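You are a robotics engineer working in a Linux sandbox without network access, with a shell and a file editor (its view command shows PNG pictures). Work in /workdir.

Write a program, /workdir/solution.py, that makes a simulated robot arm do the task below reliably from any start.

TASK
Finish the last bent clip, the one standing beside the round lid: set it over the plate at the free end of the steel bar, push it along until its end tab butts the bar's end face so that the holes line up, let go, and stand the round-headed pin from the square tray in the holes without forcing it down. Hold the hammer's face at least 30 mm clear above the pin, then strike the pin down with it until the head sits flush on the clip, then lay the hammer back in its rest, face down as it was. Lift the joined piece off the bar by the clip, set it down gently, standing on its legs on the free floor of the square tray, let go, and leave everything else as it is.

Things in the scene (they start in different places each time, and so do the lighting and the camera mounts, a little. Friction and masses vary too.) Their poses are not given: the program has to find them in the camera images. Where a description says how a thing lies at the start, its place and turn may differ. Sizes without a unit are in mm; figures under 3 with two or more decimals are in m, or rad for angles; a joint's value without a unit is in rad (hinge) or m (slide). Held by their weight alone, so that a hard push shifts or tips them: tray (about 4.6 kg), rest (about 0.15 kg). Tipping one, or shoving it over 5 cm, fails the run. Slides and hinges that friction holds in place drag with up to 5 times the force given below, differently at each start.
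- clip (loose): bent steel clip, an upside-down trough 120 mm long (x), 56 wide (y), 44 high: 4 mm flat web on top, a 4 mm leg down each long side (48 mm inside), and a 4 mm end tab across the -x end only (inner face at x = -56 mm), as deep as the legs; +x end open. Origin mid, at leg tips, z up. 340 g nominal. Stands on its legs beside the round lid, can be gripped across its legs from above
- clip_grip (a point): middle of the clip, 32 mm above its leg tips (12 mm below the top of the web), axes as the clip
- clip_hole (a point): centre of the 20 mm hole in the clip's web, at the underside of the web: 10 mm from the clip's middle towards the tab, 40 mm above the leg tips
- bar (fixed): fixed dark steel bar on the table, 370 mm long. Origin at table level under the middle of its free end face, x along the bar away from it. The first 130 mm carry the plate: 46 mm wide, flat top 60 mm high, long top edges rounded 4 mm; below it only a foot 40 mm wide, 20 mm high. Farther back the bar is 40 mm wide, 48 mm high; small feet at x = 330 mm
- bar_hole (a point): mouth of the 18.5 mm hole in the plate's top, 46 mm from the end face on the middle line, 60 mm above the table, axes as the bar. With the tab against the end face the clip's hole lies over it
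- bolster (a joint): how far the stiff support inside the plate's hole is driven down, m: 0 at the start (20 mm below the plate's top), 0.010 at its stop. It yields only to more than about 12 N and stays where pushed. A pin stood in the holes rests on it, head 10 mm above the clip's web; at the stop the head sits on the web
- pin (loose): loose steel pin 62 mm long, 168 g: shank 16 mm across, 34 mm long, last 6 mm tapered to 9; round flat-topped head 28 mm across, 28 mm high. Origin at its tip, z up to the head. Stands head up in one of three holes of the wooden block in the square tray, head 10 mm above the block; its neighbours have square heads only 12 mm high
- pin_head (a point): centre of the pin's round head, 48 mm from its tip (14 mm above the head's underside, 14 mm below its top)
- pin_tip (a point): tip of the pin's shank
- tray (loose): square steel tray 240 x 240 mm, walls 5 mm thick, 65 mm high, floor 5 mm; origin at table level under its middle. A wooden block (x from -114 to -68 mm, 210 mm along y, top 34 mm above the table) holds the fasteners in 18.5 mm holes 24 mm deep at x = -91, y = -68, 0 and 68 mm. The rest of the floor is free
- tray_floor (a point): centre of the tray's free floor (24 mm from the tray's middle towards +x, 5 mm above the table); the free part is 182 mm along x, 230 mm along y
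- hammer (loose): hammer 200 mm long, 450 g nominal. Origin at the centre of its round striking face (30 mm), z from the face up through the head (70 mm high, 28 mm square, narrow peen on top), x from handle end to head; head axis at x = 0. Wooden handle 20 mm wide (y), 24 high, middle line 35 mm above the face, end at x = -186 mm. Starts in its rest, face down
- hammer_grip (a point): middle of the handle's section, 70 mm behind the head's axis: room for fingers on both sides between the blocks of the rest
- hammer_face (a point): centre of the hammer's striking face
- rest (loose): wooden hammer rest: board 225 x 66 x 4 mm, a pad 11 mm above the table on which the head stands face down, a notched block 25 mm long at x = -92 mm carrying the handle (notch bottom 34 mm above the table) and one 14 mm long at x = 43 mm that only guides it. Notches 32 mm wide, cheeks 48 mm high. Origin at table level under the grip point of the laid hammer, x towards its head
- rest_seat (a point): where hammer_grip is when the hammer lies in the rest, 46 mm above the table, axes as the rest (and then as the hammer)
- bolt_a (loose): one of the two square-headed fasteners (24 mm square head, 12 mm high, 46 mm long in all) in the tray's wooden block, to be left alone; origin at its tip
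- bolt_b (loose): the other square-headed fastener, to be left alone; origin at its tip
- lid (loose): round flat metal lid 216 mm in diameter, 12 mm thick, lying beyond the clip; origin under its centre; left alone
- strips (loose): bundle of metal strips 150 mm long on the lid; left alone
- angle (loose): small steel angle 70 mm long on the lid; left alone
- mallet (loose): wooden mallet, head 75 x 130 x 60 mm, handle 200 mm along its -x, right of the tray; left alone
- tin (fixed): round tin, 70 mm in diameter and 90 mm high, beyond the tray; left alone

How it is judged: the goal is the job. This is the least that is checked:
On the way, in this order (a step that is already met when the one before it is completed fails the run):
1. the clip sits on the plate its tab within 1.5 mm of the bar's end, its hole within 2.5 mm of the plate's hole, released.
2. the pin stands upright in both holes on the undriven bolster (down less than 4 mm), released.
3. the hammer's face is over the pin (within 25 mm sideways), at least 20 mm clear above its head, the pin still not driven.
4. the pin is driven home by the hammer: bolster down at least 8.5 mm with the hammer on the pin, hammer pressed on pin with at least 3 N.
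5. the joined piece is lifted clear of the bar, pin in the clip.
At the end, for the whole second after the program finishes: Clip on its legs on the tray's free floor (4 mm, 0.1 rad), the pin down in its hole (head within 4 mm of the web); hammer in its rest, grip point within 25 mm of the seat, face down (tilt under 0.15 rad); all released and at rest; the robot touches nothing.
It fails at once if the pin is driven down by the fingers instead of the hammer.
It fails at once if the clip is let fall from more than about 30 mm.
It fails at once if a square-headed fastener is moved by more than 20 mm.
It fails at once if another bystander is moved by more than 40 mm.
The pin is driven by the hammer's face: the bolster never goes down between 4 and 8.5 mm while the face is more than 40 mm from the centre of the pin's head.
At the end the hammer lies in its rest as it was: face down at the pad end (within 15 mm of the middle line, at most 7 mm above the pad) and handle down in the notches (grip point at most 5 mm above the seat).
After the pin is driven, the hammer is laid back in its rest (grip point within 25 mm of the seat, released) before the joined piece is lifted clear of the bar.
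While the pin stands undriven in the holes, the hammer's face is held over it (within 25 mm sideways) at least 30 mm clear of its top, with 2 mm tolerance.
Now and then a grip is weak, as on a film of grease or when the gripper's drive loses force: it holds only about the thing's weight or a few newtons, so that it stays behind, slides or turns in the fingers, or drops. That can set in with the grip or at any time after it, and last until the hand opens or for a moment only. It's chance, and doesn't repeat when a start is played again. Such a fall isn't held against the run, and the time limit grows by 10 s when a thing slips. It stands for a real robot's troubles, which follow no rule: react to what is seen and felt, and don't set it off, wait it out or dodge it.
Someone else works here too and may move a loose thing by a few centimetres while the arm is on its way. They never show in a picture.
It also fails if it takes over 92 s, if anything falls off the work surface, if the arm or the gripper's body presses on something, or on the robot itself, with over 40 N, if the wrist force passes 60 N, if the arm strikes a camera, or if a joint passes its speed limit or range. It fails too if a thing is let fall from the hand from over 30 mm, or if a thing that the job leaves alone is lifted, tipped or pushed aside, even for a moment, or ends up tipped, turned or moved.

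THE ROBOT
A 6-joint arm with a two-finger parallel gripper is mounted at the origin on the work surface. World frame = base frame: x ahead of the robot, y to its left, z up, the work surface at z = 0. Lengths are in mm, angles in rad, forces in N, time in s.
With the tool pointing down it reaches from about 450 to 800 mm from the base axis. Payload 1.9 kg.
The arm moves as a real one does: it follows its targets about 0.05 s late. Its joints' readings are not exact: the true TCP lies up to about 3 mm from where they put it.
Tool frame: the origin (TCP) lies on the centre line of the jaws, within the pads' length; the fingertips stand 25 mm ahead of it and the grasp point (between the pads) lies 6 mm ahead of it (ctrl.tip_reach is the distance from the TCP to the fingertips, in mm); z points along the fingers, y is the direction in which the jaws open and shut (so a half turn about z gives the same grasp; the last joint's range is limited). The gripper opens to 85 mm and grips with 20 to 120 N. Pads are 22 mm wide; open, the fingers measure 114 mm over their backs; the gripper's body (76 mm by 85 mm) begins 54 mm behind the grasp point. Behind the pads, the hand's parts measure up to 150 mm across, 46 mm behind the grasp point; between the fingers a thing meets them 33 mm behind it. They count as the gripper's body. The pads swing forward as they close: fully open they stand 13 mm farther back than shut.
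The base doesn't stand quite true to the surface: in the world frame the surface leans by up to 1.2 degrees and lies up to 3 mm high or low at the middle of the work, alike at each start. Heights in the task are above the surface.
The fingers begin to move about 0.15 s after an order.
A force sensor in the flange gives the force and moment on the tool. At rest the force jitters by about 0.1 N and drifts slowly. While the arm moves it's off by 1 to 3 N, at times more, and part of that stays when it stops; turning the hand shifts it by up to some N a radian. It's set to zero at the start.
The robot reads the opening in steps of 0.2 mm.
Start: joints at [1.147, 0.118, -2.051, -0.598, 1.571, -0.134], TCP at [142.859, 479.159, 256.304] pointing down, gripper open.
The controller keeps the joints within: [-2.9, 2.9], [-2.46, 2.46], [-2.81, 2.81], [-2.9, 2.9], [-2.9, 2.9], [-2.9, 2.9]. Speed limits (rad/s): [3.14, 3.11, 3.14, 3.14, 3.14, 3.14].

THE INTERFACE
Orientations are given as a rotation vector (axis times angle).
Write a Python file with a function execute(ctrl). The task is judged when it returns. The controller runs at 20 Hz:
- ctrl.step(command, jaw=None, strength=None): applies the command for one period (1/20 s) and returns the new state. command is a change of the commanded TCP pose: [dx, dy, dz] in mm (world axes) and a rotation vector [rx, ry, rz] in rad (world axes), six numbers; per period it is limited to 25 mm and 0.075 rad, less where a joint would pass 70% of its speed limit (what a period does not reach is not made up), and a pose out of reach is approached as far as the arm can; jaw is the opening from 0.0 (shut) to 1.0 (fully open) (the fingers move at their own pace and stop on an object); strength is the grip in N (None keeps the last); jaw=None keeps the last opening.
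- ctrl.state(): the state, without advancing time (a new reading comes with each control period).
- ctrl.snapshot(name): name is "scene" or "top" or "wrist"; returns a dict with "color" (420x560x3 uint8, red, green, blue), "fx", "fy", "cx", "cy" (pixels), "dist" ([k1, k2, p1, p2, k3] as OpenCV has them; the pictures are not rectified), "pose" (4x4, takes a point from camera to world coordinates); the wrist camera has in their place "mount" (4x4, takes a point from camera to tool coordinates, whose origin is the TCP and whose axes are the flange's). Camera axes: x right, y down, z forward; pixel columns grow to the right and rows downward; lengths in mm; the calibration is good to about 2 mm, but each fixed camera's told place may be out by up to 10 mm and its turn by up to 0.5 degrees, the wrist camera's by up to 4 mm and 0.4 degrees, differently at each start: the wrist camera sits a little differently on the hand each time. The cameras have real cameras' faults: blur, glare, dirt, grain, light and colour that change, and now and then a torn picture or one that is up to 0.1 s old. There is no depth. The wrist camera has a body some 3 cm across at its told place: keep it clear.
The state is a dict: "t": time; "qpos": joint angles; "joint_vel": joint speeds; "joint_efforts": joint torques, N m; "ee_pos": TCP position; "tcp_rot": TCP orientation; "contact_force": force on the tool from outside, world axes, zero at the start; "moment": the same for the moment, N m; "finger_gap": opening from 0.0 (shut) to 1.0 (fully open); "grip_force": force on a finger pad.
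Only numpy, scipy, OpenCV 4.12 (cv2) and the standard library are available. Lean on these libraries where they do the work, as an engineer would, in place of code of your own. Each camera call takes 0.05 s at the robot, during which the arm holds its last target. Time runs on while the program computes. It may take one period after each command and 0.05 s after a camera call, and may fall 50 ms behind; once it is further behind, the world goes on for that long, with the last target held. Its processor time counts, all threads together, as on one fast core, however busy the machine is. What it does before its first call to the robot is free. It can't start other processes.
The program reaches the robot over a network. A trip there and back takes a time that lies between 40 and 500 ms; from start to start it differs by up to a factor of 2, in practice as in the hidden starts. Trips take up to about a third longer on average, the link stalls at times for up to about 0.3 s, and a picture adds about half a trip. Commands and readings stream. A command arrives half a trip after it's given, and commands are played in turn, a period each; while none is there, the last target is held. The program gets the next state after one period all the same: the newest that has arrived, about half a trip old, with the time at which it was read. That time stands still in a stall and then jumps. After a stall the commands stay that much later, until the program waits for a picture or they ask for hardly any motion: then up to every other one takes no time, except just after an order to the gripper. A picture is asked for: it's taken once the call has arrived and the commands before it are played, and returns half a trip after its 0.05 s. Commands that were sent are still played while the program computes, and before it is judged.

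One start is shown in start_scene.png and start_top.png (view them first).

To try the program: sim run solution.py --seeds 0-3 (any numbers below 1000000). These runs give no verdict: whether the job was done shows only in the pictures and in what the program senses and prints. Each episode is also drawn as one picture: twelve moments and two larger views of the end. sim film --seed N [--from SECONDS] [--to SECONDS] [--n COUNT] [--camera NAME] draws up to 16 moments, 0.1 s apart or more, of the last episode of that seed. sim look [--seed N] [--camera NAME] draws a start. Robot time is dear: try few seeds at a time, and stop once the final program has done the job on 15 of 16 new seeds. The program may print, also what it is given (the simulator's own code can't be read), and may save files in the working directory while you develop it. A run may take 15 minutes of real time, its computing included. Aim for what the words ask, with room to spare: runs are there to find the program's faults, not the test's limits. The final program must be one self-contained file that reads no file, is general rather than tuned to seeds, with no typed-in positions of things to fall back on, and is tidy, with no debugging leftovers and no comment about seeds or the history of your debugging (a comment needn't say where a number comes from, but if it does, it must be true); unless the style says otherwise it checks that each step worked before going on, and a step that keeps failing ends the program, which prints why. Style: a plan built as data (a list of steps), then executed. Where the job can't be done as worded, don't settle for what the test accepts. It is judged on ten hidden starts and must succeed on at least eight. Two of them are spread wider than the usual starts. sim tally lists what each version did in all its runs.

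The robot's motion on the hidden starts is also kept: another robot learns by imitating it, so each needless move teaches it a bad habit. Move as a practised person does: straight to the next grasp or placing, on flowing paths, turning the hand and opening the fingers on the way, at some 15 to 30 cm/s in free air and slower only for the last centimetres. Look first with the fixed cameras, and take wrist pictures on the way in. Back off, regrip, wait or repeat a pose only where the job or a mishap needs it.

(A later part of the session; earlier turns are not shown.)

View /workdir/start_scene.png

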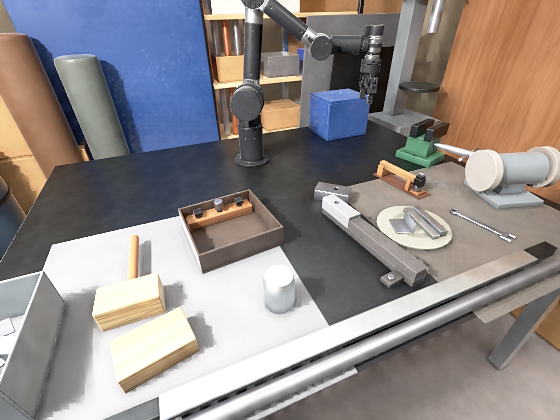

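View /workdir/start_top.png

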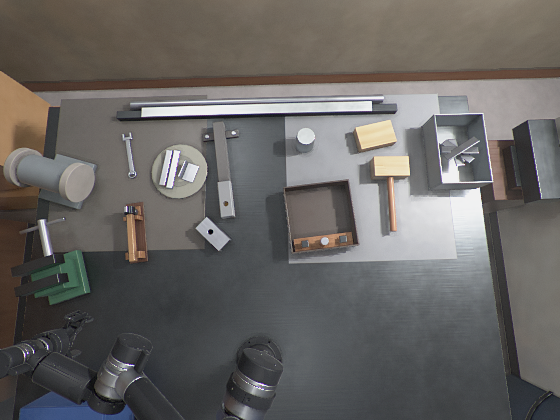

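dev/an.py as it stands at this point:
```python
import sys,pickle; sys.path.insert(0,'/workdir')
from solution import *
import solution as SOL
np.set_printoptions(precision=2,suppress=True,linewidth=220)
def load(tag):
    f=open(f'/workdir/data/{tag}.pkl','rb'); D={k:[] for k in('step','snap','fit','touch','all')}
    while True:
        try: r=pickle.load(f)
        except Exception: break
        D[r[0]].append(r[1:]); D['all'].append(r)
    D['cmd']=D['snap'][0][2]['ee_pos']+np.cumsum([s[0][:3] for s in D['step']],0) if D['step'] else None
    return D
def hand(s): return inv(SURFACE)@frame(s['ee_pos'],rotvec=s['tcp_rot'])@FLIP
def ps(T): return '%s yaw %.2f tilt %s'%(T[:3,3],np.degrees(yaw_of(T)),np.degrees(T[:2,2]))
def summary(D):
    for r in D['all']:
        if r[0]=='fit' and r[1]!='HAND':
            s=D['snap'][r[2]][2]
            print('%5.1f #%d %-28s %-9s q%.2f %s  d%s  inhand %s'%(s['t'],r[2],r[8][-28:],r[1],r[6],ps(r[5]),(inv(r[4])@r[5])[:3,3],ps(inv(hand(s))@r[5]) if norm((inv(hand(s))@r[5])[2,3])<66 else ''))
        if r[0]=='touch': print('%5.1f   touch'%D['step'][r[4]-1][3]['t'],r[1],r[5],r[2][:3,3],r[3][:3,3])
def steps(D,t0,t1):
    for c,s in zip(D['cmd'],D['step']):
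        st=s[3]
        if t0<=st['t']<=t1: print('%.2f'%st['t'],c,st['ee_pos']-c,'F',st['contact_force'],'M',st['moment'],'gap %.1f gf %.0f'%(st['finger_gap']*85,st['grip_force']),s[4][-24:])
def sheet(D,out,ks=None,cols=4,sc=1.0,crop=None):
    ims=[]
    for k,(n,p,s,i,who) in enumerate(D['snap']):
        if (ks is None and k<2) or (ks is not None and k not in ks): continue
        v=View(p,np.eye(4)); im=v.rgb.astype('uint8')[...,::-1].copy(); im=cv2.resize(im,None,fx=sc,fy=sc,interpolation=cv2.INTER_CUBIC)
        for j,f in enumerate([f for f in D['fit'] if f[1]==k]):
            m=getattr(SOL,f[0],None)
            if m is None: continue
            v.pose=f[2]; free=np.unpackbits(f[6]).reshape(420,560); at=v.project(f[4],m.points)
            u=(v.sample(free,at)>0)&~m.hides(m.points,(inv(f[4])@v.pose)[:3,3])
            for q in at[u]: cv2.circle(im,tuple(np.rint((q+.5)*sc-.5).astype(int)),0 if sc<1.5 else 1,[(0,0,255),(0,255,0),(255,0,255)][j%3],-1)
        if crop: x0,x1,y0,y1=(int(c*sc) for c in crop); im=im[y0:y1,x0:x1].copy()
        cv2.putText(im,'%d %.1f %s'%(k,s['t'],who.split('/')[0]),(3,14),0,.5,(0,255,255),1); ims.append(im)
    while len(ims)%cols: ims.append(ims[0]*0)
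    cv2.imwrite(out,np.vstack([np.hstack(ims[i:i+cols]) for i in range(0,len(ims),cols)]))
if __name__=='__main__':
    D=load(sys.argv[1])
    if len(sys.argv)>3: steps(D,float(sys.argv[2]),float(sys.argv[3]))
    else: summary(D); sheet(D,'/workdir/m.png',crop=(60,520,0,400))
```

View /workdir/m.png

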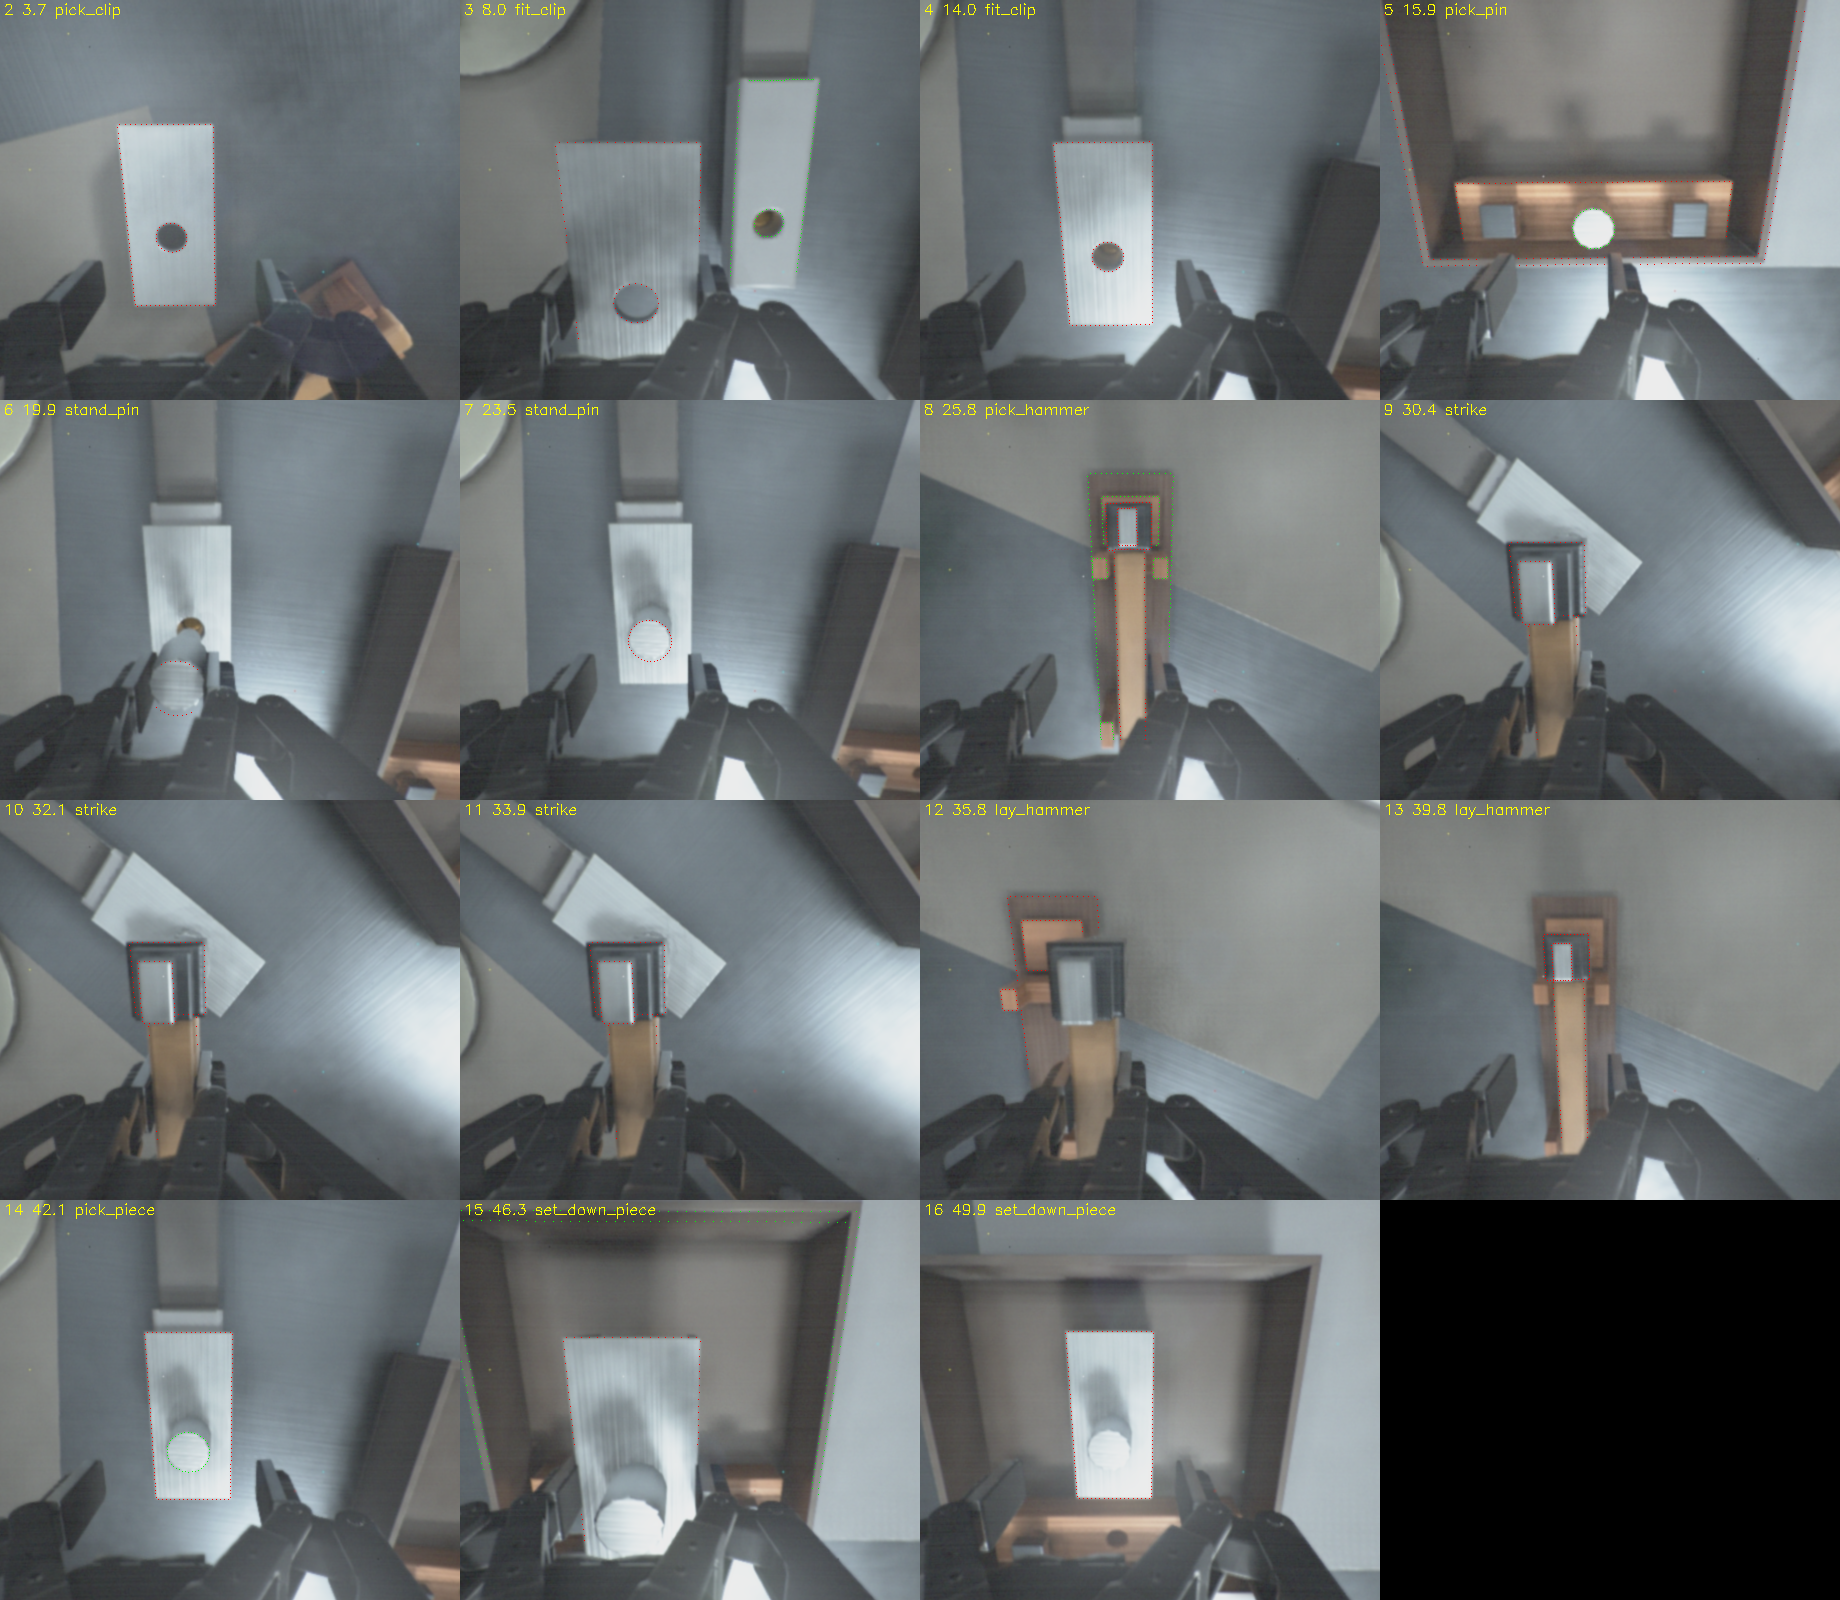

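```bash
cd /workdir; python3 dev/an.py a_1 8.8 13.0 | cut -c1-150; echo; python3 dev/an.py a_1 20.8 22.5| cut -c1-150; echo;  python3 dev/an.py a_1 30.4 33.3| cut -c1-150
```

```bash
cd /workdir; python3 -c "
exec(open('dev/an.py').read().split('if __name__')[0])
D=load('a_1'); sheet(D,'m.png',[3,6,7,9,14,15],3,2.5,(140,400,60,370))
steps(D,4.6,6.2); steps(D,37.4,38.8);steps(D,47.8,49)"|cut -c1-150
```

View /workdir/m.png

```text
8.84 [526.07  75.02 110.94] [-1.87  5.81  4.98] F [-7.01 -1.18 -2.47] M [-0.06  0.01 -0.03] gap 55.0 gf 44 fit_clip/touch/tick
8.88 [526.3   74.1  108.32] [-1.09  3.71  6.55] F [-7.39 -0.76 -2.96] M [-0.05  0.01 -0.02] gap 55.0 gf 44 fit_clip/touch/tick
8.94 [526.39  73.76 105.46] [-0.24  1.25  7.22] F [-7.74 -0.64 -3.91] M [-0.06  0.04 -0.01] gap 55.0 gf 44 fit_clip/touch/tick
8.99 [526.4   73.74 102.46] [0.4  0.11 7.91] F [-7.23  0.01 -3.78] M [-0.05  0.03 -0.01] gap 55.0 gf 44 fit_clip/touch/tick
9.04 [526.41  73.74  99.43] [ 1.   -0.23  8.41] F [-6.97 -0.5  -3.97] M [-0.03  0.03 -0.02] gap 55.0 gf 44 fit_clip/touch/tick
9.09 [526.41  73.74  96.35] [ 1.6  -0.23  8.84] F [-7.03 -0.75 -3.61] M [-0.01  0.04 -0.02] gap 55.0 gf 44 fit_clip/touch/tick
9.14 [526.42  73.74  93.21] [ 2.04 -0.12  9.2 ] F [-7.71  1.6  -0.79] M [0.45 0.12 0.07] gap 55.0 gf 44 fit_clip/touch/tick
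9.18 [526.42  73.74  89.98] [2.06 0.21 9.9 ] F [-6.96  2.56 -2.08] M [0.58 0.08 0.13] gap 55.0 gf 43 fit_clip/touch/tick
9.23 [526.43  73.74  86.67] [1.63 0.25 9.75] F [-7.12  2.64 -2.62] M [0.52 0.09 0.15] gap 55.0 gf 42 fit_clip/touch/tick
9.29 [526.43  73.74  83.28] [1.06 0.25 9.  ] F [-7.81  3.62 -2.9 ] M [0.44 0.1  0.13] gap 55.0 gf 42 fit_clip/touch/tick
9.33 [526.44  73.74  79.83] [0.81 0.23 9.56] F [-7.69  2.19 -2.59] M [0.41 0.08 0.11] gap 55.0 gf 41 fit_clip/touch/tick
9.39 [526.44  73.75  76.45] [0.61 0.25 8.91] F [-8.12  1.95 -3.41] M [0.43 0.1  0.13] gap 55.0 gf 40 fit_clip/touch/tick
9.44 [526.45  73.75  73.3 ] [0.51 0.24 8.58] F [-7.73  1.66 -2.42] M [0.43 0.1  0.12] gap 55.0 gf 39 fit_clip/touch/tick
9.49 [526.45  73.75  70.53] [0.39 0.24 7.81] F [-7.44  2.3  -3.25] M [0.44 0.11 0.13] gap 55.0 gf 38 fit_clip/touch/tick
9.54 [526.46  73.75  68.27] [0.33 0.24 6.74] F [-7.13  3.26 -0.55] M [0.51 0.05 0.13] gap 55.0 gf 38 fit_clip/touch/tick
9.59 [526.46  73.75  66.54] [0.39 0.23 5.51] F [-7.34  3.34 -0.96] M [0.51 0.07 0.15] gap 55.0 gf 37 fit_clip/touch/tick
9.62 [526.46  73.75  65.34] [0.34 0.25 4.91] F [-8.24  2.98  1.75] M [0.57 0.19 0.16] gap 55.0 gf 37 fit_clip/touch/tick
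9.68 [526.46  73.75  64.56] [0.64 0.27 3.59] F [-7.56  4.5   4.29] M [0.83 0.18 0.17] gap 55.0 gf 40 fit_clip/touch/tick
9.73 [526.46  73.75  64.08] [0.71 0.28 2.72] F [-7.86  5.29  4.83] M [0.9  0.14 0.2 ] gap 55.0 gf 42 fit_clip/touch/tick
9.79 [526.46  73.75  63.76] [0.72 0.3  2.01] F [-8.72  4.92  4.82] M [0.94 0.18 0.17] gap 55.0 gf 43 fit_clip/touch/tick
9.84 [526.47  73.75  63.46] [0.76 0.29 1.85] F [-9.02  5.19  4.88] M [0.96 0.23 0.18] gap 55.0 gf 44 fit_clip/touch/tick
9.88 [526.47  73.75  63.16] [0.8  0.29 1.93] F [-9.26  5.16  4.61] M [0.96 0.27 0.22] gap 55.0 gf 44 fit_clip/touch/tick
9.93 [526.47  73.75  62.86] [0.83 0.3  2.08] F [-9.68  5.3   4.65] M [0.97 0.3  0.21] gap 55.0 gf 44 fit_clip/touch/tick
9.99 [526.47  73.75  62.56] [0.89 0.3  2.16] F [-9.77  5.15  4.18] M [1.   0.28 0.22] gap 55.0 gf 45 fit_clip/touch/tick
10.03 [526.47  73.75  62.26] [0.94 0.3  2.29] F [-9.03  5.4   4.56] M [1.02 0.25 0.22] gap 55.0 gf 45 fit_clip/touch/tick
10.09 [526.47  73.75  61.96] [0.94 0.32 2.28] F [-8.51  5.66  4.68] M [1.05 0.2  0.22] gap 55.0 gf 46 fit_clip/touch/tick
10.14 [526.47  73.75  61.66] [0.97 0.31 2.32] F [-8.37  5.37  5.02] M [1.06 0.19 0.22] gap 55.0 gf 46 fit_clip/touch/tick
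10.19 [526.47  73.75  61.36] [0.98 0.31 2.33] F [-7.98  6.09  4.94] M [1.07 0.18 0.21] gap 55.0 gf 47 fit_clip/touch/tick
10.24 [526.47  73.75  61.06] [0.96 0.32 2.32] F [-8.09  5.65  4.97] M [1.07 0.19 0.22] gap 55.0 gf 47 fit_clip/touch/tick
10.29 [526.47  73.75  60.76] [0.97 0.32 2.33] F [-7.73  5.63  4.8 ] M [1.07 0.17 0.22] gap 55.0 gf 48 fit_clip/touch/tick
10.34 [526.47  73.75  60.46] [0.98 0.33 2.35] F [-7.87  5.85  4.87] M [1.1  0.18 0.22] gap 55.0 gf 48 fit_clip/touch/tick
10.38 [526.47  73.75  60.16] [0.97 0.31 2.44] F [-8.01  5.96  5.03] M [1.09 0.19 0.22] gap 55.0 gf 48 fit_clip/touch/tick
10.43 [526.47  73.75  59.86] [0.97 0.31 2.39] F [-7.96  6.04  5.63] M [1.1  0.18 0.22] gap 55.0 gf 49 fit_clip/touch/tick
10.48 [526.47  73.75  59.56] [0.96 0.33 2.4 ] F [-7.83  6.3   5.71] M [1.12 0.18 0.23] gap 55.0 gf 49 fit_clip/touch/tick
10.54 [526.47  73.75  59.26] [0.96 0.31 2.35] F [-8.08  6.38  5.21] M [1.13 0.18 0.24] gap 55.0 gf 50 fit_clip/touch/tick
10.58 [526.47  73.75  58.99] [0.96 0.32 2.37] F [-7.77  6.5   5.27] M [1.15 0.19 0.23] gap 55.0 gf 51 fit_clip/touch/tick
10.63 [526.47  73.75  58.74] [0.94 0.32 2.3 ] F [-7.76  6.62  5.02] M [1.14 0.19 0.24] gap 55.0 gf 51 fit_clip/touch/tick
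10.69 [526.47  73.75  58.54] [0.93 0.33 2.17] F [-7.83  6.27  5.16] M [1.13 0.19 0.24] gap 55.0 gf 52 fit_clip/touch/tick
10.74 [526.47  73.75  58.39] [0.93 0.33 2.06] F [-7.37  6.27  5.43] M [1.13 0.18 0.25] gap 55.0 gf 52 fit_clip/touch/tick
10.79 [526.47  73.75  58.29] [0.94 0.3  1.94] F [-7.55  6.23  5.7 ] M [1.13 0.16 0.24] gap 55.0 gf 53 fit_clip/touch/tick
10.84 [526.47  73.75  58.23] [0.93 0.31 1.8 ] F [-7.52  6.34  5.45] M [1.14 0.15 0.25] gap 55.0 gf 53 fit_clip/touch/tick
10.89 [526.47  73.75  58.21] [0.91 0.32 1.69] F [-7.4   6.67  5.48] M [1.14 0.16 0.25] gap 55.0 gf 53 fit_clip/touch/tick
10.94 [526.47  73.75  58.2 ] [0.92 0.31 1.62] F [-7.48  6.51  5.69] M [1.14 0.17 0.24] gap 55.0 gf 53 fit_clip/touch/tick
10.99 [526.51  73.75  58.23] [0.86 0.32 1.55] F [-7.11  6.43  5.19] M [1.13 0.19 0.24] gap 55.0 gf 54 fit_clip/touch/tick
11.04 [526.64  73.77  58.28] [0.73 0.3  1.49] F [-7.76  6.27  5.43] M [1.14 0.23 0.26] gap 55.0 gf 53 fit_clip/touch/tick
11.09 [526.91  73.81  58.35] [0.49 0.26 1.44] F [-7.67  6.31  5.52] M [1.14 0.23 0.25] gap 55.0 gf 53 fit_clip/touch/tick
11.13 [527.35  73.87  58.45] [0.03 0.19 1.32] F [-7.72  6.56  6.01] M [1.13 0.23 0.25] gap 55.0 gf 53 fit_clip/touch/tick
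11.19 [527.93  73.95  58.55] [-0.54  0.12  1.23] F [-7.68  6.64  5.59] M [1.15 0.22 0.25] gap 55.0 gf 53 fit_clip/touch/tick
11.24 [528.63  74.04  58.66] [-1.24  0.03  1.12] F [-7.77  6.69  5.22] M [1.13 0.22 0.25] gap 55.0 gf 53 fit_clip/touch/tick
11.29 [529.35  74.14  58.73] [-1.93 -0.08  1.05] F [-9.64  5.65  4.76] M [1.02 0.63 0.3 ] gap 55.0 gf 53 fit_clip/touch/tick
11.33 [530.03  74.23  58.78] [-2.43 -0.17  0.96] F [-10.69   6.66   4.9 ] M [1.11 0.72 0.29] gap 55.0 gf 53 fit_clip/touch/tick
11.39 [530.62  74.31  58.81] [-2.59 -0.19  0.7 ] F [-10.78   8.2    4.16] M [1.4  0.83 0.28] gap 55.0 gf 54 fit_clip/touch/tick
11.43 [531.09  74.38  58.81] [-2.54 -0.17  0.64] F [-11.44   6.83   4.1 ] M [1.21 0.76 0.25] gap 55.0 gf 54 fit_clip/touch/tick
11.49 [531.47  74.43  58.81] [-2.13 -0.11  0.64] F [-10.66   6.93   3.43] M [1.26 0.73 0.19] gap 55.0 gf 54 fit_clip/touch/tick
11.54 [531.78  74.47  58.81] [-1.89 -0.08  0.63] F [-11.08   7.2    3.45] M [1.28 0.73 0.19] gap 55.0 gf 54 fit_clip/touch/tick
11.59 [532.08  74.51  58.81] [-1.74 -0.06  0.63] F [-11.02   6.99   3.48] M [1.28 0.73 0.19] gap 55.0 gf 54 fit_clip/touch/tick
11.64 [532.38  74.55  58.81] [-1.7  -0.05  0.64] F [-10.88   6.99   3.52] M [1.28 0.76 0.17] gap 55.0 gf 54 fit_clip/touch/tick
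11.68 [532.68  74.59  58.81] [-1.8  -0.06  0.64] F [-11.     6.66   3.48] M [1.3  0.76 0.18] gap 55.0 gf 54 fit_clip/touch/tick
11.72 [532.97  74.63  58.81] [-1.83 -0.06  0.63] F [-11.31   6.79   3.51] M [1.29 0.77 0.18] gap 55.0 gf 54 fit_clip/touch/tick
11.79 [533.27  74.67  58.81] [-1.74 -0.05  0.63] F [-11.35   6.93   3.17] M [1.3  0.75 0.17] gap 55.0 gf 54 fit_clip/touch/tick
11.84 [533.57  74.71  58.81] [-1.73 -0.06  0.66] F [-11.64   6.28   3.72] M [1.31 0.77 0.15] gap 55.0 gf 54 fit_clip/touch/tick
11.89 [533.86  74.75  58.81] [-1.73 -0.05  0.65] F [-11.12   6.78   3.41] M [1.31 0.77 0.15] gap 55.0 gf 54 fit_clip/touch/tick
11.94 [534.16  74.79  58.81] [-1.74 -0.05  0.64] F [-11.43   6.52   3.52] M [1.31 0.76 0.15] gap 55.0 gf 54 fit_clip/touch/tick
11.98 [534.46  74.84  58.82] [-1.8  -0.04  0.64] F [-11.18   6.47   3.26] M [1.3  0.77 0.15] gap 55.0 gf 54 fit_clip/touch/tick
12.04 [534.76  74.88  58.82] [-1.73 -0.05  0.64] F [-10.9    6.42   3.5 ] M [1.31 0.76 0.14] gap 55.0 gf 54 fit_clip/touch/tick
12.09 [535.05  74.92  58.82] [-1.73 -0.04  0.64] F [-11.17   6.49   3.69] M [1.31 0.78 0.15] gap 55.0 gf 54 fit_clip/touch/tick
12.14 [535.34  74.96  58.82] [-1.72 -0.06  0.63] F [-11.59   6.76   3.35] M [1.31 0.76 0.16] gap 55.0 gf 54 fit_clip/touch/tick
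12.18 [535.62  74.99  58.82] [-1.75 -0.05  0.64] F [-11.42   6.68   3.45] M [1.31 0.77 0.14] gap 55.0 gf 54 fit_clip/touch/tick
12.24 [535.86  75.03  58.82] [-1.64 -0.04  0.64] F [-11.47   6.96   3.84] M [1.32 0.77 0.14] gap 55.0 gf 54 fit_clip/touch/tick
12.28 [536.05  75.05  58.82] [-1.59 -0.04  0.63] F [-11.89   6.97   3.72] M [1.3  0.85 0.15] gap 55.0 gf 54 fit_clip/touch/tick
12.33 [536.2   75.07  58.82] [-1.57 -0.03  0.56] F [-12.17   6.23   3.96] M [1.2  0.88 0.19] gap 55.0 gf 54 fit_clip/touch/tick
12.39 [536.3   75.09  58.82] [-1.51 -0.01  0.46] F [-12.3    6.29   3.4 ] M [1.19 0.92 0.18] gap 55.0 gf 54 fit_clip/touch/tick
12.44 [536.35  75.09  58.82] [-1.45 -0.01  0.41] F [-12.58   6.3    3.92] M [1.19 0.94 0.19] gap 55.0 gf 54 fit_clip/touch/tick
12.49 [536.38  75.1   58.82] [-1.38  0.01  0.37] F [-12.74   6.62   3.98] M [1.18 0.92 0.19] gap 55.0 gf 54 fit_clip/touch/tick
12.54 [536.38  75.1   58.82] [-1.32  0.01  0.36] F [-12.91   6.6    3.55] M [1.19 0.92 0.19] gap 55.0 gf 54 fit_clip/touch/tick
12.59 [536.38  75.1   58.82] [-1.3   0.02  0.34] F [-12.8    7.11   3.94] M [1.18 0.95 0.19] gap 55.0 gf 54 fit_clip/release/tick
12.64 [536.38  75.1   58.82] [-1.28  0.03  0.34] F [-13.18   6.58   3.93] M [1.18 0.95 0.2 ] gap 55.0 gf 54 fit_clip/release/tick
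12.69 [536.38  75.1   58.82] [-1.28  0.02  0.35] F [-13.03   6.9    4.3 ] M [1.19 0.94 0.2 ] gap 55.0 gf 54 fit_clip/release/tick
12.74 [536.38  75.1   58.82] [-1.28  0.03  0.35] F [-12.99   6.49   4.11] M [1.17 0.95 0.2 ] gap 55.0 gf 54 fit_clip/release/tick
12.78 [536.38  75.1   58.82] [-1.3  -0.11  0.28] F [-8.34 -1.   -0.19] M [-0.1   0.06 -0.01] gap 56.4 gf 0 fit_clip/release/tick
12.84 [536.38  75.1   58.82] [-0.97 -0.87  0.46] F [-6.72 -1.09  0.52] M [-0.07  0.02 -0.03] gap 64.3 gf 0 fit_clip/release/tick
12.88 [536.38  75.1   59.11] [-0.72 -0.91  0.24] F [-6.91 -0.52  0.37] M [-0.03  0.04 -0.02] gap 70.1 gf 0 fit_clip/move/tick
12.94 [536.38  75.1   59.98] [-0.45 -0.89 -0.64] F [-6.94 -0.29  0.19] M [-0.01  0.04 -0.02] gap 75.8 gf 0 fit_clip/move/tick
12.99 [536.38  75.1   61.73] [-0.3  -0.9  -2.39] F [-6.74 -0.4   0.38] M [-0.01  0.04 -0.02] gap 75.9 gf 0 fit_clip/move/tick

20.80 [527.17  74.09 118.97] [0.23 0.23 3.41] F [-7.27 -1.14 -1.  ] M [-0.01  0.03 -0.04] gap 26.1 gf 42 stand_pin/touch/tick
20.85 [527.17  74.09 117.61] [0.24 0.23 3.58] F [-7.54 -0.79 -1.7 ] M [-0.01  0.04 -0.03] gap 26.1 gf 42 stand_pin/touch/tick
20.89 [527.17  74.09 116.13] [0.22 0.24 4.01] F [-7.56 -1.01 -1.96] M [-0.01  0.04 -0.04] gap 26.1 gf 42 stand_pin/touch/tick
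20.94 [527.17  74.09 114.49] [0.21 0.25 4.33] F [-7.35  0.   -1.66] M [-0.01  0.03 -0.01] gap 26.1 gf 42 stand_pin/touch/tick
21.00 [527.17  74.09 112.71] [0.2  0.24 4.46] F [-6.87  0.02 -1.27] M [-0.    0.03 -0.02] gap 26.1 gf 42 stand_pin/touch/tick
21.05 [527.17  74.09 110.88] [0.2  0.24 4.71] F [-7.14 -0.62 -1.31] M [-0.01  0.04 -0.03] gap 26.1 gf 42 stand_pin/touch/tick
21.10 [527.17  74.09 109.12] [0.2  0.23 4.73] F [-6.93 -0.82 -1.47] M [-0.01  0.04 -0.03] gap 26.1 gf 42 stand_pin/touch/tick
21.14 [527.17  74.09 107.54] [0.17 0.23 4.74] F [-7.14 -0.66 -2.28] M [-0.    0.05 -0.03] gap 26.1 gf 42 stand_pin/touch/tick
21.20 [527.17  74.09 106.24] [0.1  0.22 3.79] F [-6.33  0.01 -2.24] M [-0.    0.04 -0.02] gap 26.1 gf 42 stand_pin/touch/tick
21.24 [527.17  74.09 105.26] [0.03 0.23 3.27] F [-8.01 -0.26  2.2 ] M [-0.02  0.17 -0.02] gap 26.1 gf 43 stand_pin/touch/tick
21.30 [527.17  74.09 104.57] [0.9  0.25 3.32] F [-9.19  0.48 10.47] M [ 0.02  0.53 -0.01] gap 26.1 gf 44 stand_pin/touch/tick
21.34 [527.17  74.09 104.09] [1.22 0.25 3.3 ] F [-9.87  0.18 10.08] M [-0.01  0.57 -0.01] gap 26.1 gf 44 stand_pin/touch/tick
21.40 [527.17  74.09 103.74] [1.42 0.27 2.97] F [-9.82 -0.02 10.05] M [-0.01  0.57 -0.01] gap 26.1 gf 44 stand_pin/touch/tick
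21.45 [527.17  74.09 103.44] [1.53 0.26 2.84] F [-9.77 -0.05 10.12] M [-0.    0.56 -0.02] gap 26.1 gf 44 stand_pin/touch/tick
21.50 [527.17  74.09 103.14] [1.53 0.27 2.81] F [-10.19  -0.    10.39] M [-0.01  0.55 -0.02] gap 26.1 gf 44 stand_pin/touch/tick
21.55 [527.17  74.09 102.84] [1.5  0.25 2.83] F [-9.47  0.39 10.3 ] M [-0.02  0.54 -0.01] gap 26.1 gf 44 stand_pin/touch/tick
21.60 [527.17  74.09 102.54] [1.5  0.26 2.89] F [-9.58 -0.22 10.03] M [-0.01  0.55 -0.02] gap 26.1 gf 43 stand_pin/touch/tick
21.65 [527.17  74.09 102.24] [1.51 0.25 2.93] F [-9.7   0.16 10.18] M [-0.01  0.56 -0.01] gap 26.1 gf 43 stand_pin/touch/tick
21.69 [527.17  74.09 101.95] [1.52 0.26 3.  ] F [-9.87  0.27 10.39] M [ 0.02  0.56 -0.01] gap 26.1 gf 43 stand_pin/touch/tick
21.75 [527.17  74.09 101.69] [1.52 0.27 2.91] F [-9.6   0.04 10.22] M [ 0.02  0.56 -0.03] gap 26.1 gf 43 stand_pin/touch/tick
21.80 [527.17  74.09 101.47] [1.52 0.26 2.83] F [-9.39  0.18 10.36] M [ 0.02  0.57 -0.02] gap 26.1 gf 43 stand_pin/touch/tick
21.85 [527.17  74.09 101.3 ] [1.5  0.26 2.7 ] F [-9.39  0.27 10.28] M [ 0.03  0.55 -0.01] gap 26.1 gf 44 stand_pin/touch/tick
21.90 [527.17  74.09 101.18] [1.5  0.26 2.58] F [-9.48  0.33 10.39] M [ 0.02  0.54 -0.02] gap 26.1 gf 44 stand_pin/touch/tick
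21.95 [527.17  74.09 101.1 ] [1.49 0.27 2.45] F [-9.58 -0.03  9.74] M [ 0.02  0.55 -0.02] gap 26.1 gf 44 stand_pin/touch/tick
21.99 [527.17  74.09 101.07] [1.47 0.27 2.35] F [-9.76 -0.12  9.81] M [ 0.02  0.53 -0.02] gap 26.1 gf 44 stand_pin/touch/tick
22.04 [527.17  74.09 101.06] [1.48 0.27 2.26] F [-9.45  0.12  9.58] M [ 0.02  0.54 -0.01] gap 26.1 gf 44 stand_pin/touch/tick
22.10 [527.17  74.09 101.06] [1.48 0.26 2.2 ] F [-9.54  0.07  9.74] M [ 0.03  0.54 -0.02] gap 26.1 gf 44 stand_pin/release/tick
22.15 [527.17  74.09 101.06] [1.47 0.26 2.18] F [-9.78 -0.    9.89] M [ 0.03  0.54 -0.03] gap 26.1 gf 43 stand_pin/release/tick
22.20 [527.17  74.09 101.06] [1.47 0.25 2.16] F [-9.66 -0.17 10.02] M [ 0.02  0.55 -0.02] gap 26.1 gf 43 stand_pin/release/tick
22.25 [527.17  74.09 101.06] [1.48 0.26 2.18] F [-9.55  0.14  9.56] M [ 0.03  0.53 -0.02] gap 26.1 gf 43 stand_pin/release/tick
22.30 [527.17  74.09 101.06] [1.36 0.25 1.99] F [-7.42  0.02  0.1 ] M [ 0.    0.05 -0.02] gap 28.5 gf 0 stand_pin/release/tick
22.35 [527.17  74.09 101.06] [0.97 0.25 1.49] F [-7.42 -0.17  0.72] M [-0.02  0.06 -0.02] gap 35.8 gf 0 stand_pin/release/tick
22.39 [527.17  74.09 101.35] [0.69 0.23 0.83] F [-7.13  0.12  0.49] M [-0.    0.04 -0.02] gap 41.8 gf 0 stand_pin/move/tick
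22.44 [527.17  74.09 102.22] [ 0.51  0.24 -0.31] F [-7.18 -0.02  0.42] M [-0.02  0.03 -0.01] gap 47.6 gf 0 stand_pin/move/tick
22.50 [527.17  74.09 103.97] [ 0.51  0.24 -2.07] F [-7.62  0.08  0.37] M [-0.01  0.03 -0.02] gap 47.9 gf 0 stand_pin/move/tick

30.42 [490.96 109.35 185.46] [-0.42 -0.11  0.51] F [-10.24   6.    -5.09] M [ 0.14  0.15 -0.1 ] gap 18.1 gf 117 strike/move/tick
30.47 [490.96 109.35 183.59] [-0.3  -0.09  2.52] F [-9.85  6.07 -4.82] M [ 0.13  0.13 -0.1 ] gap 18.1 gf 117 strike/move/tick
30.52 [490.96 109.34 179.84] [-0.31 -0.09  6.26] F [-10.1    5.9   -5.13] M [ 0.13  0.15 -0.1 ] gap 18.1 gf 117 strike/move/tick
30.57 [490.97 109.33 173.89] [ 0.15 -0.04 12.15] F [-11.1    5.4   -5.12] M [ 0.13  0.27 -0.11] gap 18.1 gf 117 strike/move/tick
30.62 [490.98 109.32 166.38] [ 1.9   0.12 18.84] F [-10.25   4.57  -1.94] M [ 0.11  0.11 -0.1 ] gap 18.1 gf 117 strike/move/tick
30.67 [490.99 109.31 157.93] [ 3.    0.25 23.23] F [-10.51   5.78  -2.06] M [ 0.11  0.09 -0.11] gap 18.1 gf 117 strike/move/tick
30.72 [491.   109.3  149.78] [ 3.    0.36 24.04] F [-10.77   5.21  -2.91] M [ 0.11  0.12 -0.12] gap 18.1 gf 117 strike/move/tick
30.76 [491.   109.29 142.88] [ 2.56  0.66 23.33] F [-10.95   5.01  -4.5 ] M [ 0.14  0.14 -0.11] gap 18.1 gf 117 strike/move/tick
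30.82 [491.01 109.28 137.85] [ 1.83  0.83 17.26] F [-10.4    3.57  -4.68] M [ 0.13  0.15 -0.11] gap 18.1 gf 117 strike/move/tick
30.86 [491.01 109.28 135.02] [ 1.33  0.79 12.9 ] F [-10.66   4.18  -4.99] M [ 0.12  0.15 -0.1 ] gap 18.1 gf 117 strike/move/tick
30.92 [491.01 109.28 133.76] [0.83 0.7  6.46] F [-11.85   5.06   3.87] M [-0.09 -0.09 -0.06] gap 18.1 gf 119 strike/move/tick
30.96 [491.01 109.28 133.44] [1.58 0.73 4.43] F [-11.55   4.83   5.01] M [-0.16  0.15 -0.14] gap 18.1 gf 119 strike/move/tick
31.02 [491.01 109.28 133.44] [2.1  0.77 3.09] F [-12.55   4.6    5.46] M [-0.18  0.29 -0.18] gap 18.1 gf 119 strike/wait/tick
31.06 [491.01 109.28 133.44] [2.   0.76 2.85] F [-12.91   4.48   5.97] M [-0.21  0.29 -0.18] gap 18.1 gf 119 strike/wait/tick
31.12 [491.01 109.28 133.44] [1.93 0.67 2.81] F [-13.02   4.77   6.59] M [-0.18  0.3  -0.19] gap 18.1 gf 119 strike/wait/tick
31.17 [491.01 109.28 133.44] [1.93 0.65 2.8 ] F [-13.11   5.02   6.74] M [-0.16  0.35 -0.17] gap 18.1 gf 119 strike/wait/tick
31.22 [491.01 109.28 133.44] [1.92 0.65 2.81] F [-12.82   5.12   6.9 ] M [-0.16  0.3  -0.17] gap 18.1 gf 119 strike/wait/tick
31.26 [491.01 109.28 133.44] [1.94 0.63 2.81] F [-13.06   4.93   6.74] M [-0.15  0.3  -0.18] gap 18.1 gf 119 strike/wait/tick
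31.32 [491.01 109.28 133.98] [1.93 0.64 2.26] F [-12.82   5.29   6.85] M [-0.16  0.31 -0.17] gap 18.1 gf 119 strike/move/tick
31.37 [491.01 109.28 135.61] [1.92 0.63 0.64] F [-12.88   5.34   6.58] M [-0.16  0.31 -0.18] gap 18.1 gf 119 strike/move/tick
31.42 [491.01 109.28 138.86] [ 1.93  0.62 -2.56] F [-12.38   4.76   4.72] M [-0.18  0.28 -0.17] gap 18.1 gf 119 strike/move/tick
31.47 [491.01 109.28 143.82] [ 1.52  0.62 -7.11] F [-10.12   4.52  -3.99] M [ 0.1   0.04 -0.12] gap 18.1 gf 118 strike/move/tick
31.52 [491.01 109.28 149.94] [ -0.32   0.56 -12.6 ] F [-10.57   4.93  -5.58] M [ 0.14  0.11 -0.11] gap 18.1 gf 118 strike/move/tick
31.57 [491.01 109.28 156.69] [ -2.2    0.34 -16.83] F [-11.57   4.81  -5.43] M [ 0.11  0.21 -0.13] gap 18.1 gf 117 strike/move/tick
31.62 [491.01 109.28 162.98] [ -2.76   0.22 -18.3 ] F [-11.05   5.29  -5.68] M [ 0.11  0.17 -0.12] gap 18.1 gf 117 strike/move/tick
31.66 [491.01 109.28 168.19] [ -2.71   0.2  -18.08] F [-10.45   4.56  -5.94] M [ 0.12  0.16 -0.13] gap 18.1 gf 117 strike/move/tick
31.70 [491.01 109.28 171.78] [ -2.33   0.22 -15.53] F [-11.47   4.39  -4.21] M [ 0.1   0.14 -0.11] gap 18.1 gf 117 strike/move/tick
31.75 [491.01 109.28 173.65] [ -1.65   0.28 -10.18] F [-10.69   4.3   -4.19] M [ 0.11  0.11 -0.12] gap 18.1 gf 117 strike/move/tick
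31.80 [491.01 109.28 174.36] [-1.04  0.33 -5.  ] F [-10.95   4.93  -3.44] M [ 0.1   0.12 -0.11] gap 18.1 gf 117 strike/move/tick
31.86 [491.01 109.28 174.44] [-0.6   0.37 -0.85] F [-11.58   4.37  -2.88] M [ 0.1   0.13 -0.12] gap 18.1 gf 117 strike/move/tick
31.92 [491.01 109.28 174.44] [-0.46  0.38  0.56] F [-10.45   5.23  -4.26] M [ 0.12  0.14 -0.11] gap 18.1 gf 117 ee_hammer/look/wait/tick
31.95 [491.01 109.28 174.44] [-0.54  0.36  0.47] F [-10.71   5.23  -5.28] M [ 0.11  0.15 -0.11] gap 18.1 gf 117 ee_hammer/look/wait/tick
32.02 [491.01 109.28 174.44] [-0.66  0.39  0.34] F [-10.56   5.42  -4.79] M [ 0.11  0.15 -0.11] gap 18.1 gf 117 ee_hammer/look/wait/tick
32.21 [491.02 109.28 173.82] [-0.16  0.12  1.37] F [-11.03   4.87  -4.61] M [ 0.11  0.14 -0.12] gap 18.1 gf 117 strike/move/tick
32.26 [491.02 109.27 171.94] [-0.01  0.11  3.38] F [-10.72   4.8   -4.71] M [ 0.11  0.14 -0.12] gap 18.1 gf 117 strike/move/tick
32.31 [491.02 109.27 168.3 ] [-0.07  0.11  6.72] F [-10.84   5.04  -3.3 ] M [ 0.1   0.11 -0.11] gap 18.1 gf 117 strike/move/tick
32.35 [491.03 109.26 162.88] [ 0.09  0.14 11.21] F [-12.44   5.08  -4.44] M [ 0.08  0.27 -0.14] gap 18.1 gf 117 strike/move/tick
32.39 [491.04 109.25 156.31] [ 1.3   0.25 16.67] F [-10.39   5.08  -3.9 ] M [ 0.11  0.12 -0.13] gap 18.1 gf 117 strike/move/tick
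32.46 [491.04 109.24 149.23] [ 2.69  0.38 18.77] F [-10.83   5.27  -2.09] M [ 0.08  0.08 -0.1 ] gap 18.1 gf 117 strike/move/tick
32.50 [491.05 109.23 142.77] [ 2.67  0.39 19.8 ] F [-11.25   4.87  -3.46] M [ 0.09  0.12 -0.12] gap 18.1 gf 117 strike/move/tick
32.56 [491.06 109.22 137.56] [ 2.11  0.34 15.9 ] F [-10.15   4.51  -4.86] M [ 0.11  0.14 -0.11] gap 18.1 gf 117 strike/move/tick
32.61 [491.06 109.22 134.12] [ 1.5   0.29 11.54] F [-10.53   4.23  -4.75] M [ 0.08  0.16 -0.13] gap 18.1 gf 117 strike/move/tick
32.65 [491.06 109.21 132.45] [1.02 0.26 7.56] F [-10.25   4.28  -6.07] M [ 0.11  0.15 -0.11] gap 18.1 gf 117 strike/move/tick
32.69 [491.06 109.21 131.93] [0.78 0.24 3.9 ] F [-13.55   4.66   8.43] M [-0.14 -0.16 -0.07] gap 18.1 gf 120 strike/move/tick
32.75 [491.06 109.21 131.93] [3.   0.37 3.49] F [-14.8    3.79  17.6 ] M [-0.67  0.36 -0.28] gap 18.1 gf 120 strike/wait/tick
32.81 [491.06 109.21 131.93] [3.48 0.41 3.47] F [-15.25   4.93  15.98] M [-0.57  0.49 -0.25] gap 18.1 gf 120 strike/wait/tick
32.84 [491.06 109.21 131.93] [3.48 0.4  3.46] F [-15.77   4.7   15.8 ] M [-0.58  0.5  -0.26] gap 18.1 gf 120 strike/wait/tick
32.91 [491.06 109.21 131.93] [3.48 0.4  3.47] F [-15.39   4.65  15.93] M [-0.58  0.49 -0.26] gap 18.1 gf 120 strike/wait/tick
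32.95 [491.06 109.21 131.93] [3.47 0.41 3.46] F [-15.7    4.7   16.17] M [-0.59  0.48 -0.26] gap 18.1 gf 120 strike/wait/tick
33.01 [491.06 109.21 131.93] [3.45 0.42 3.45] F [-15.41   4.78  15.87] M [-0.59  0.49 -0.26] gap 18.1 gf 120 strike/wait/tick
33.06 [491.06 109.21 132.47] [3.46 0.42 2.91] F [-15.26   4.46  16.  ] M [-0.58  0.49 -0.25] gap 18.1 gf 120 strike/move/tick
33.11 [491.06 109.21 134.1 ] [3.45 0.41 1.27] F [-15.34   4.55  16.16] M [-0.59  0.49 -0.26] gap 18.1 gf 120 strike/move/tick
33.16 [491.06 109.21 137.35] [ 3.47  0.42 -1.94] F [-15.34   4.63  15.66] M [-0.59  0.47 -0.27] gap 18.1 gf 120 strike/move/tick
33.20 [491.06 109.21 142.39] [ 3.43  0.38 -6.72] F [-10.41   2.75   6.24] M [-0.61 -0.22 -0.17] gap 18.1 gf 119 strike/move/tick
33.25 [491.06 109.21 148.68] [  2.26   0.27 -12.71] F [-9.42  4.59  1.13] M [-0.11 -0.26 -0.09] gap 18.1 gf 118 strike/move/tick
```

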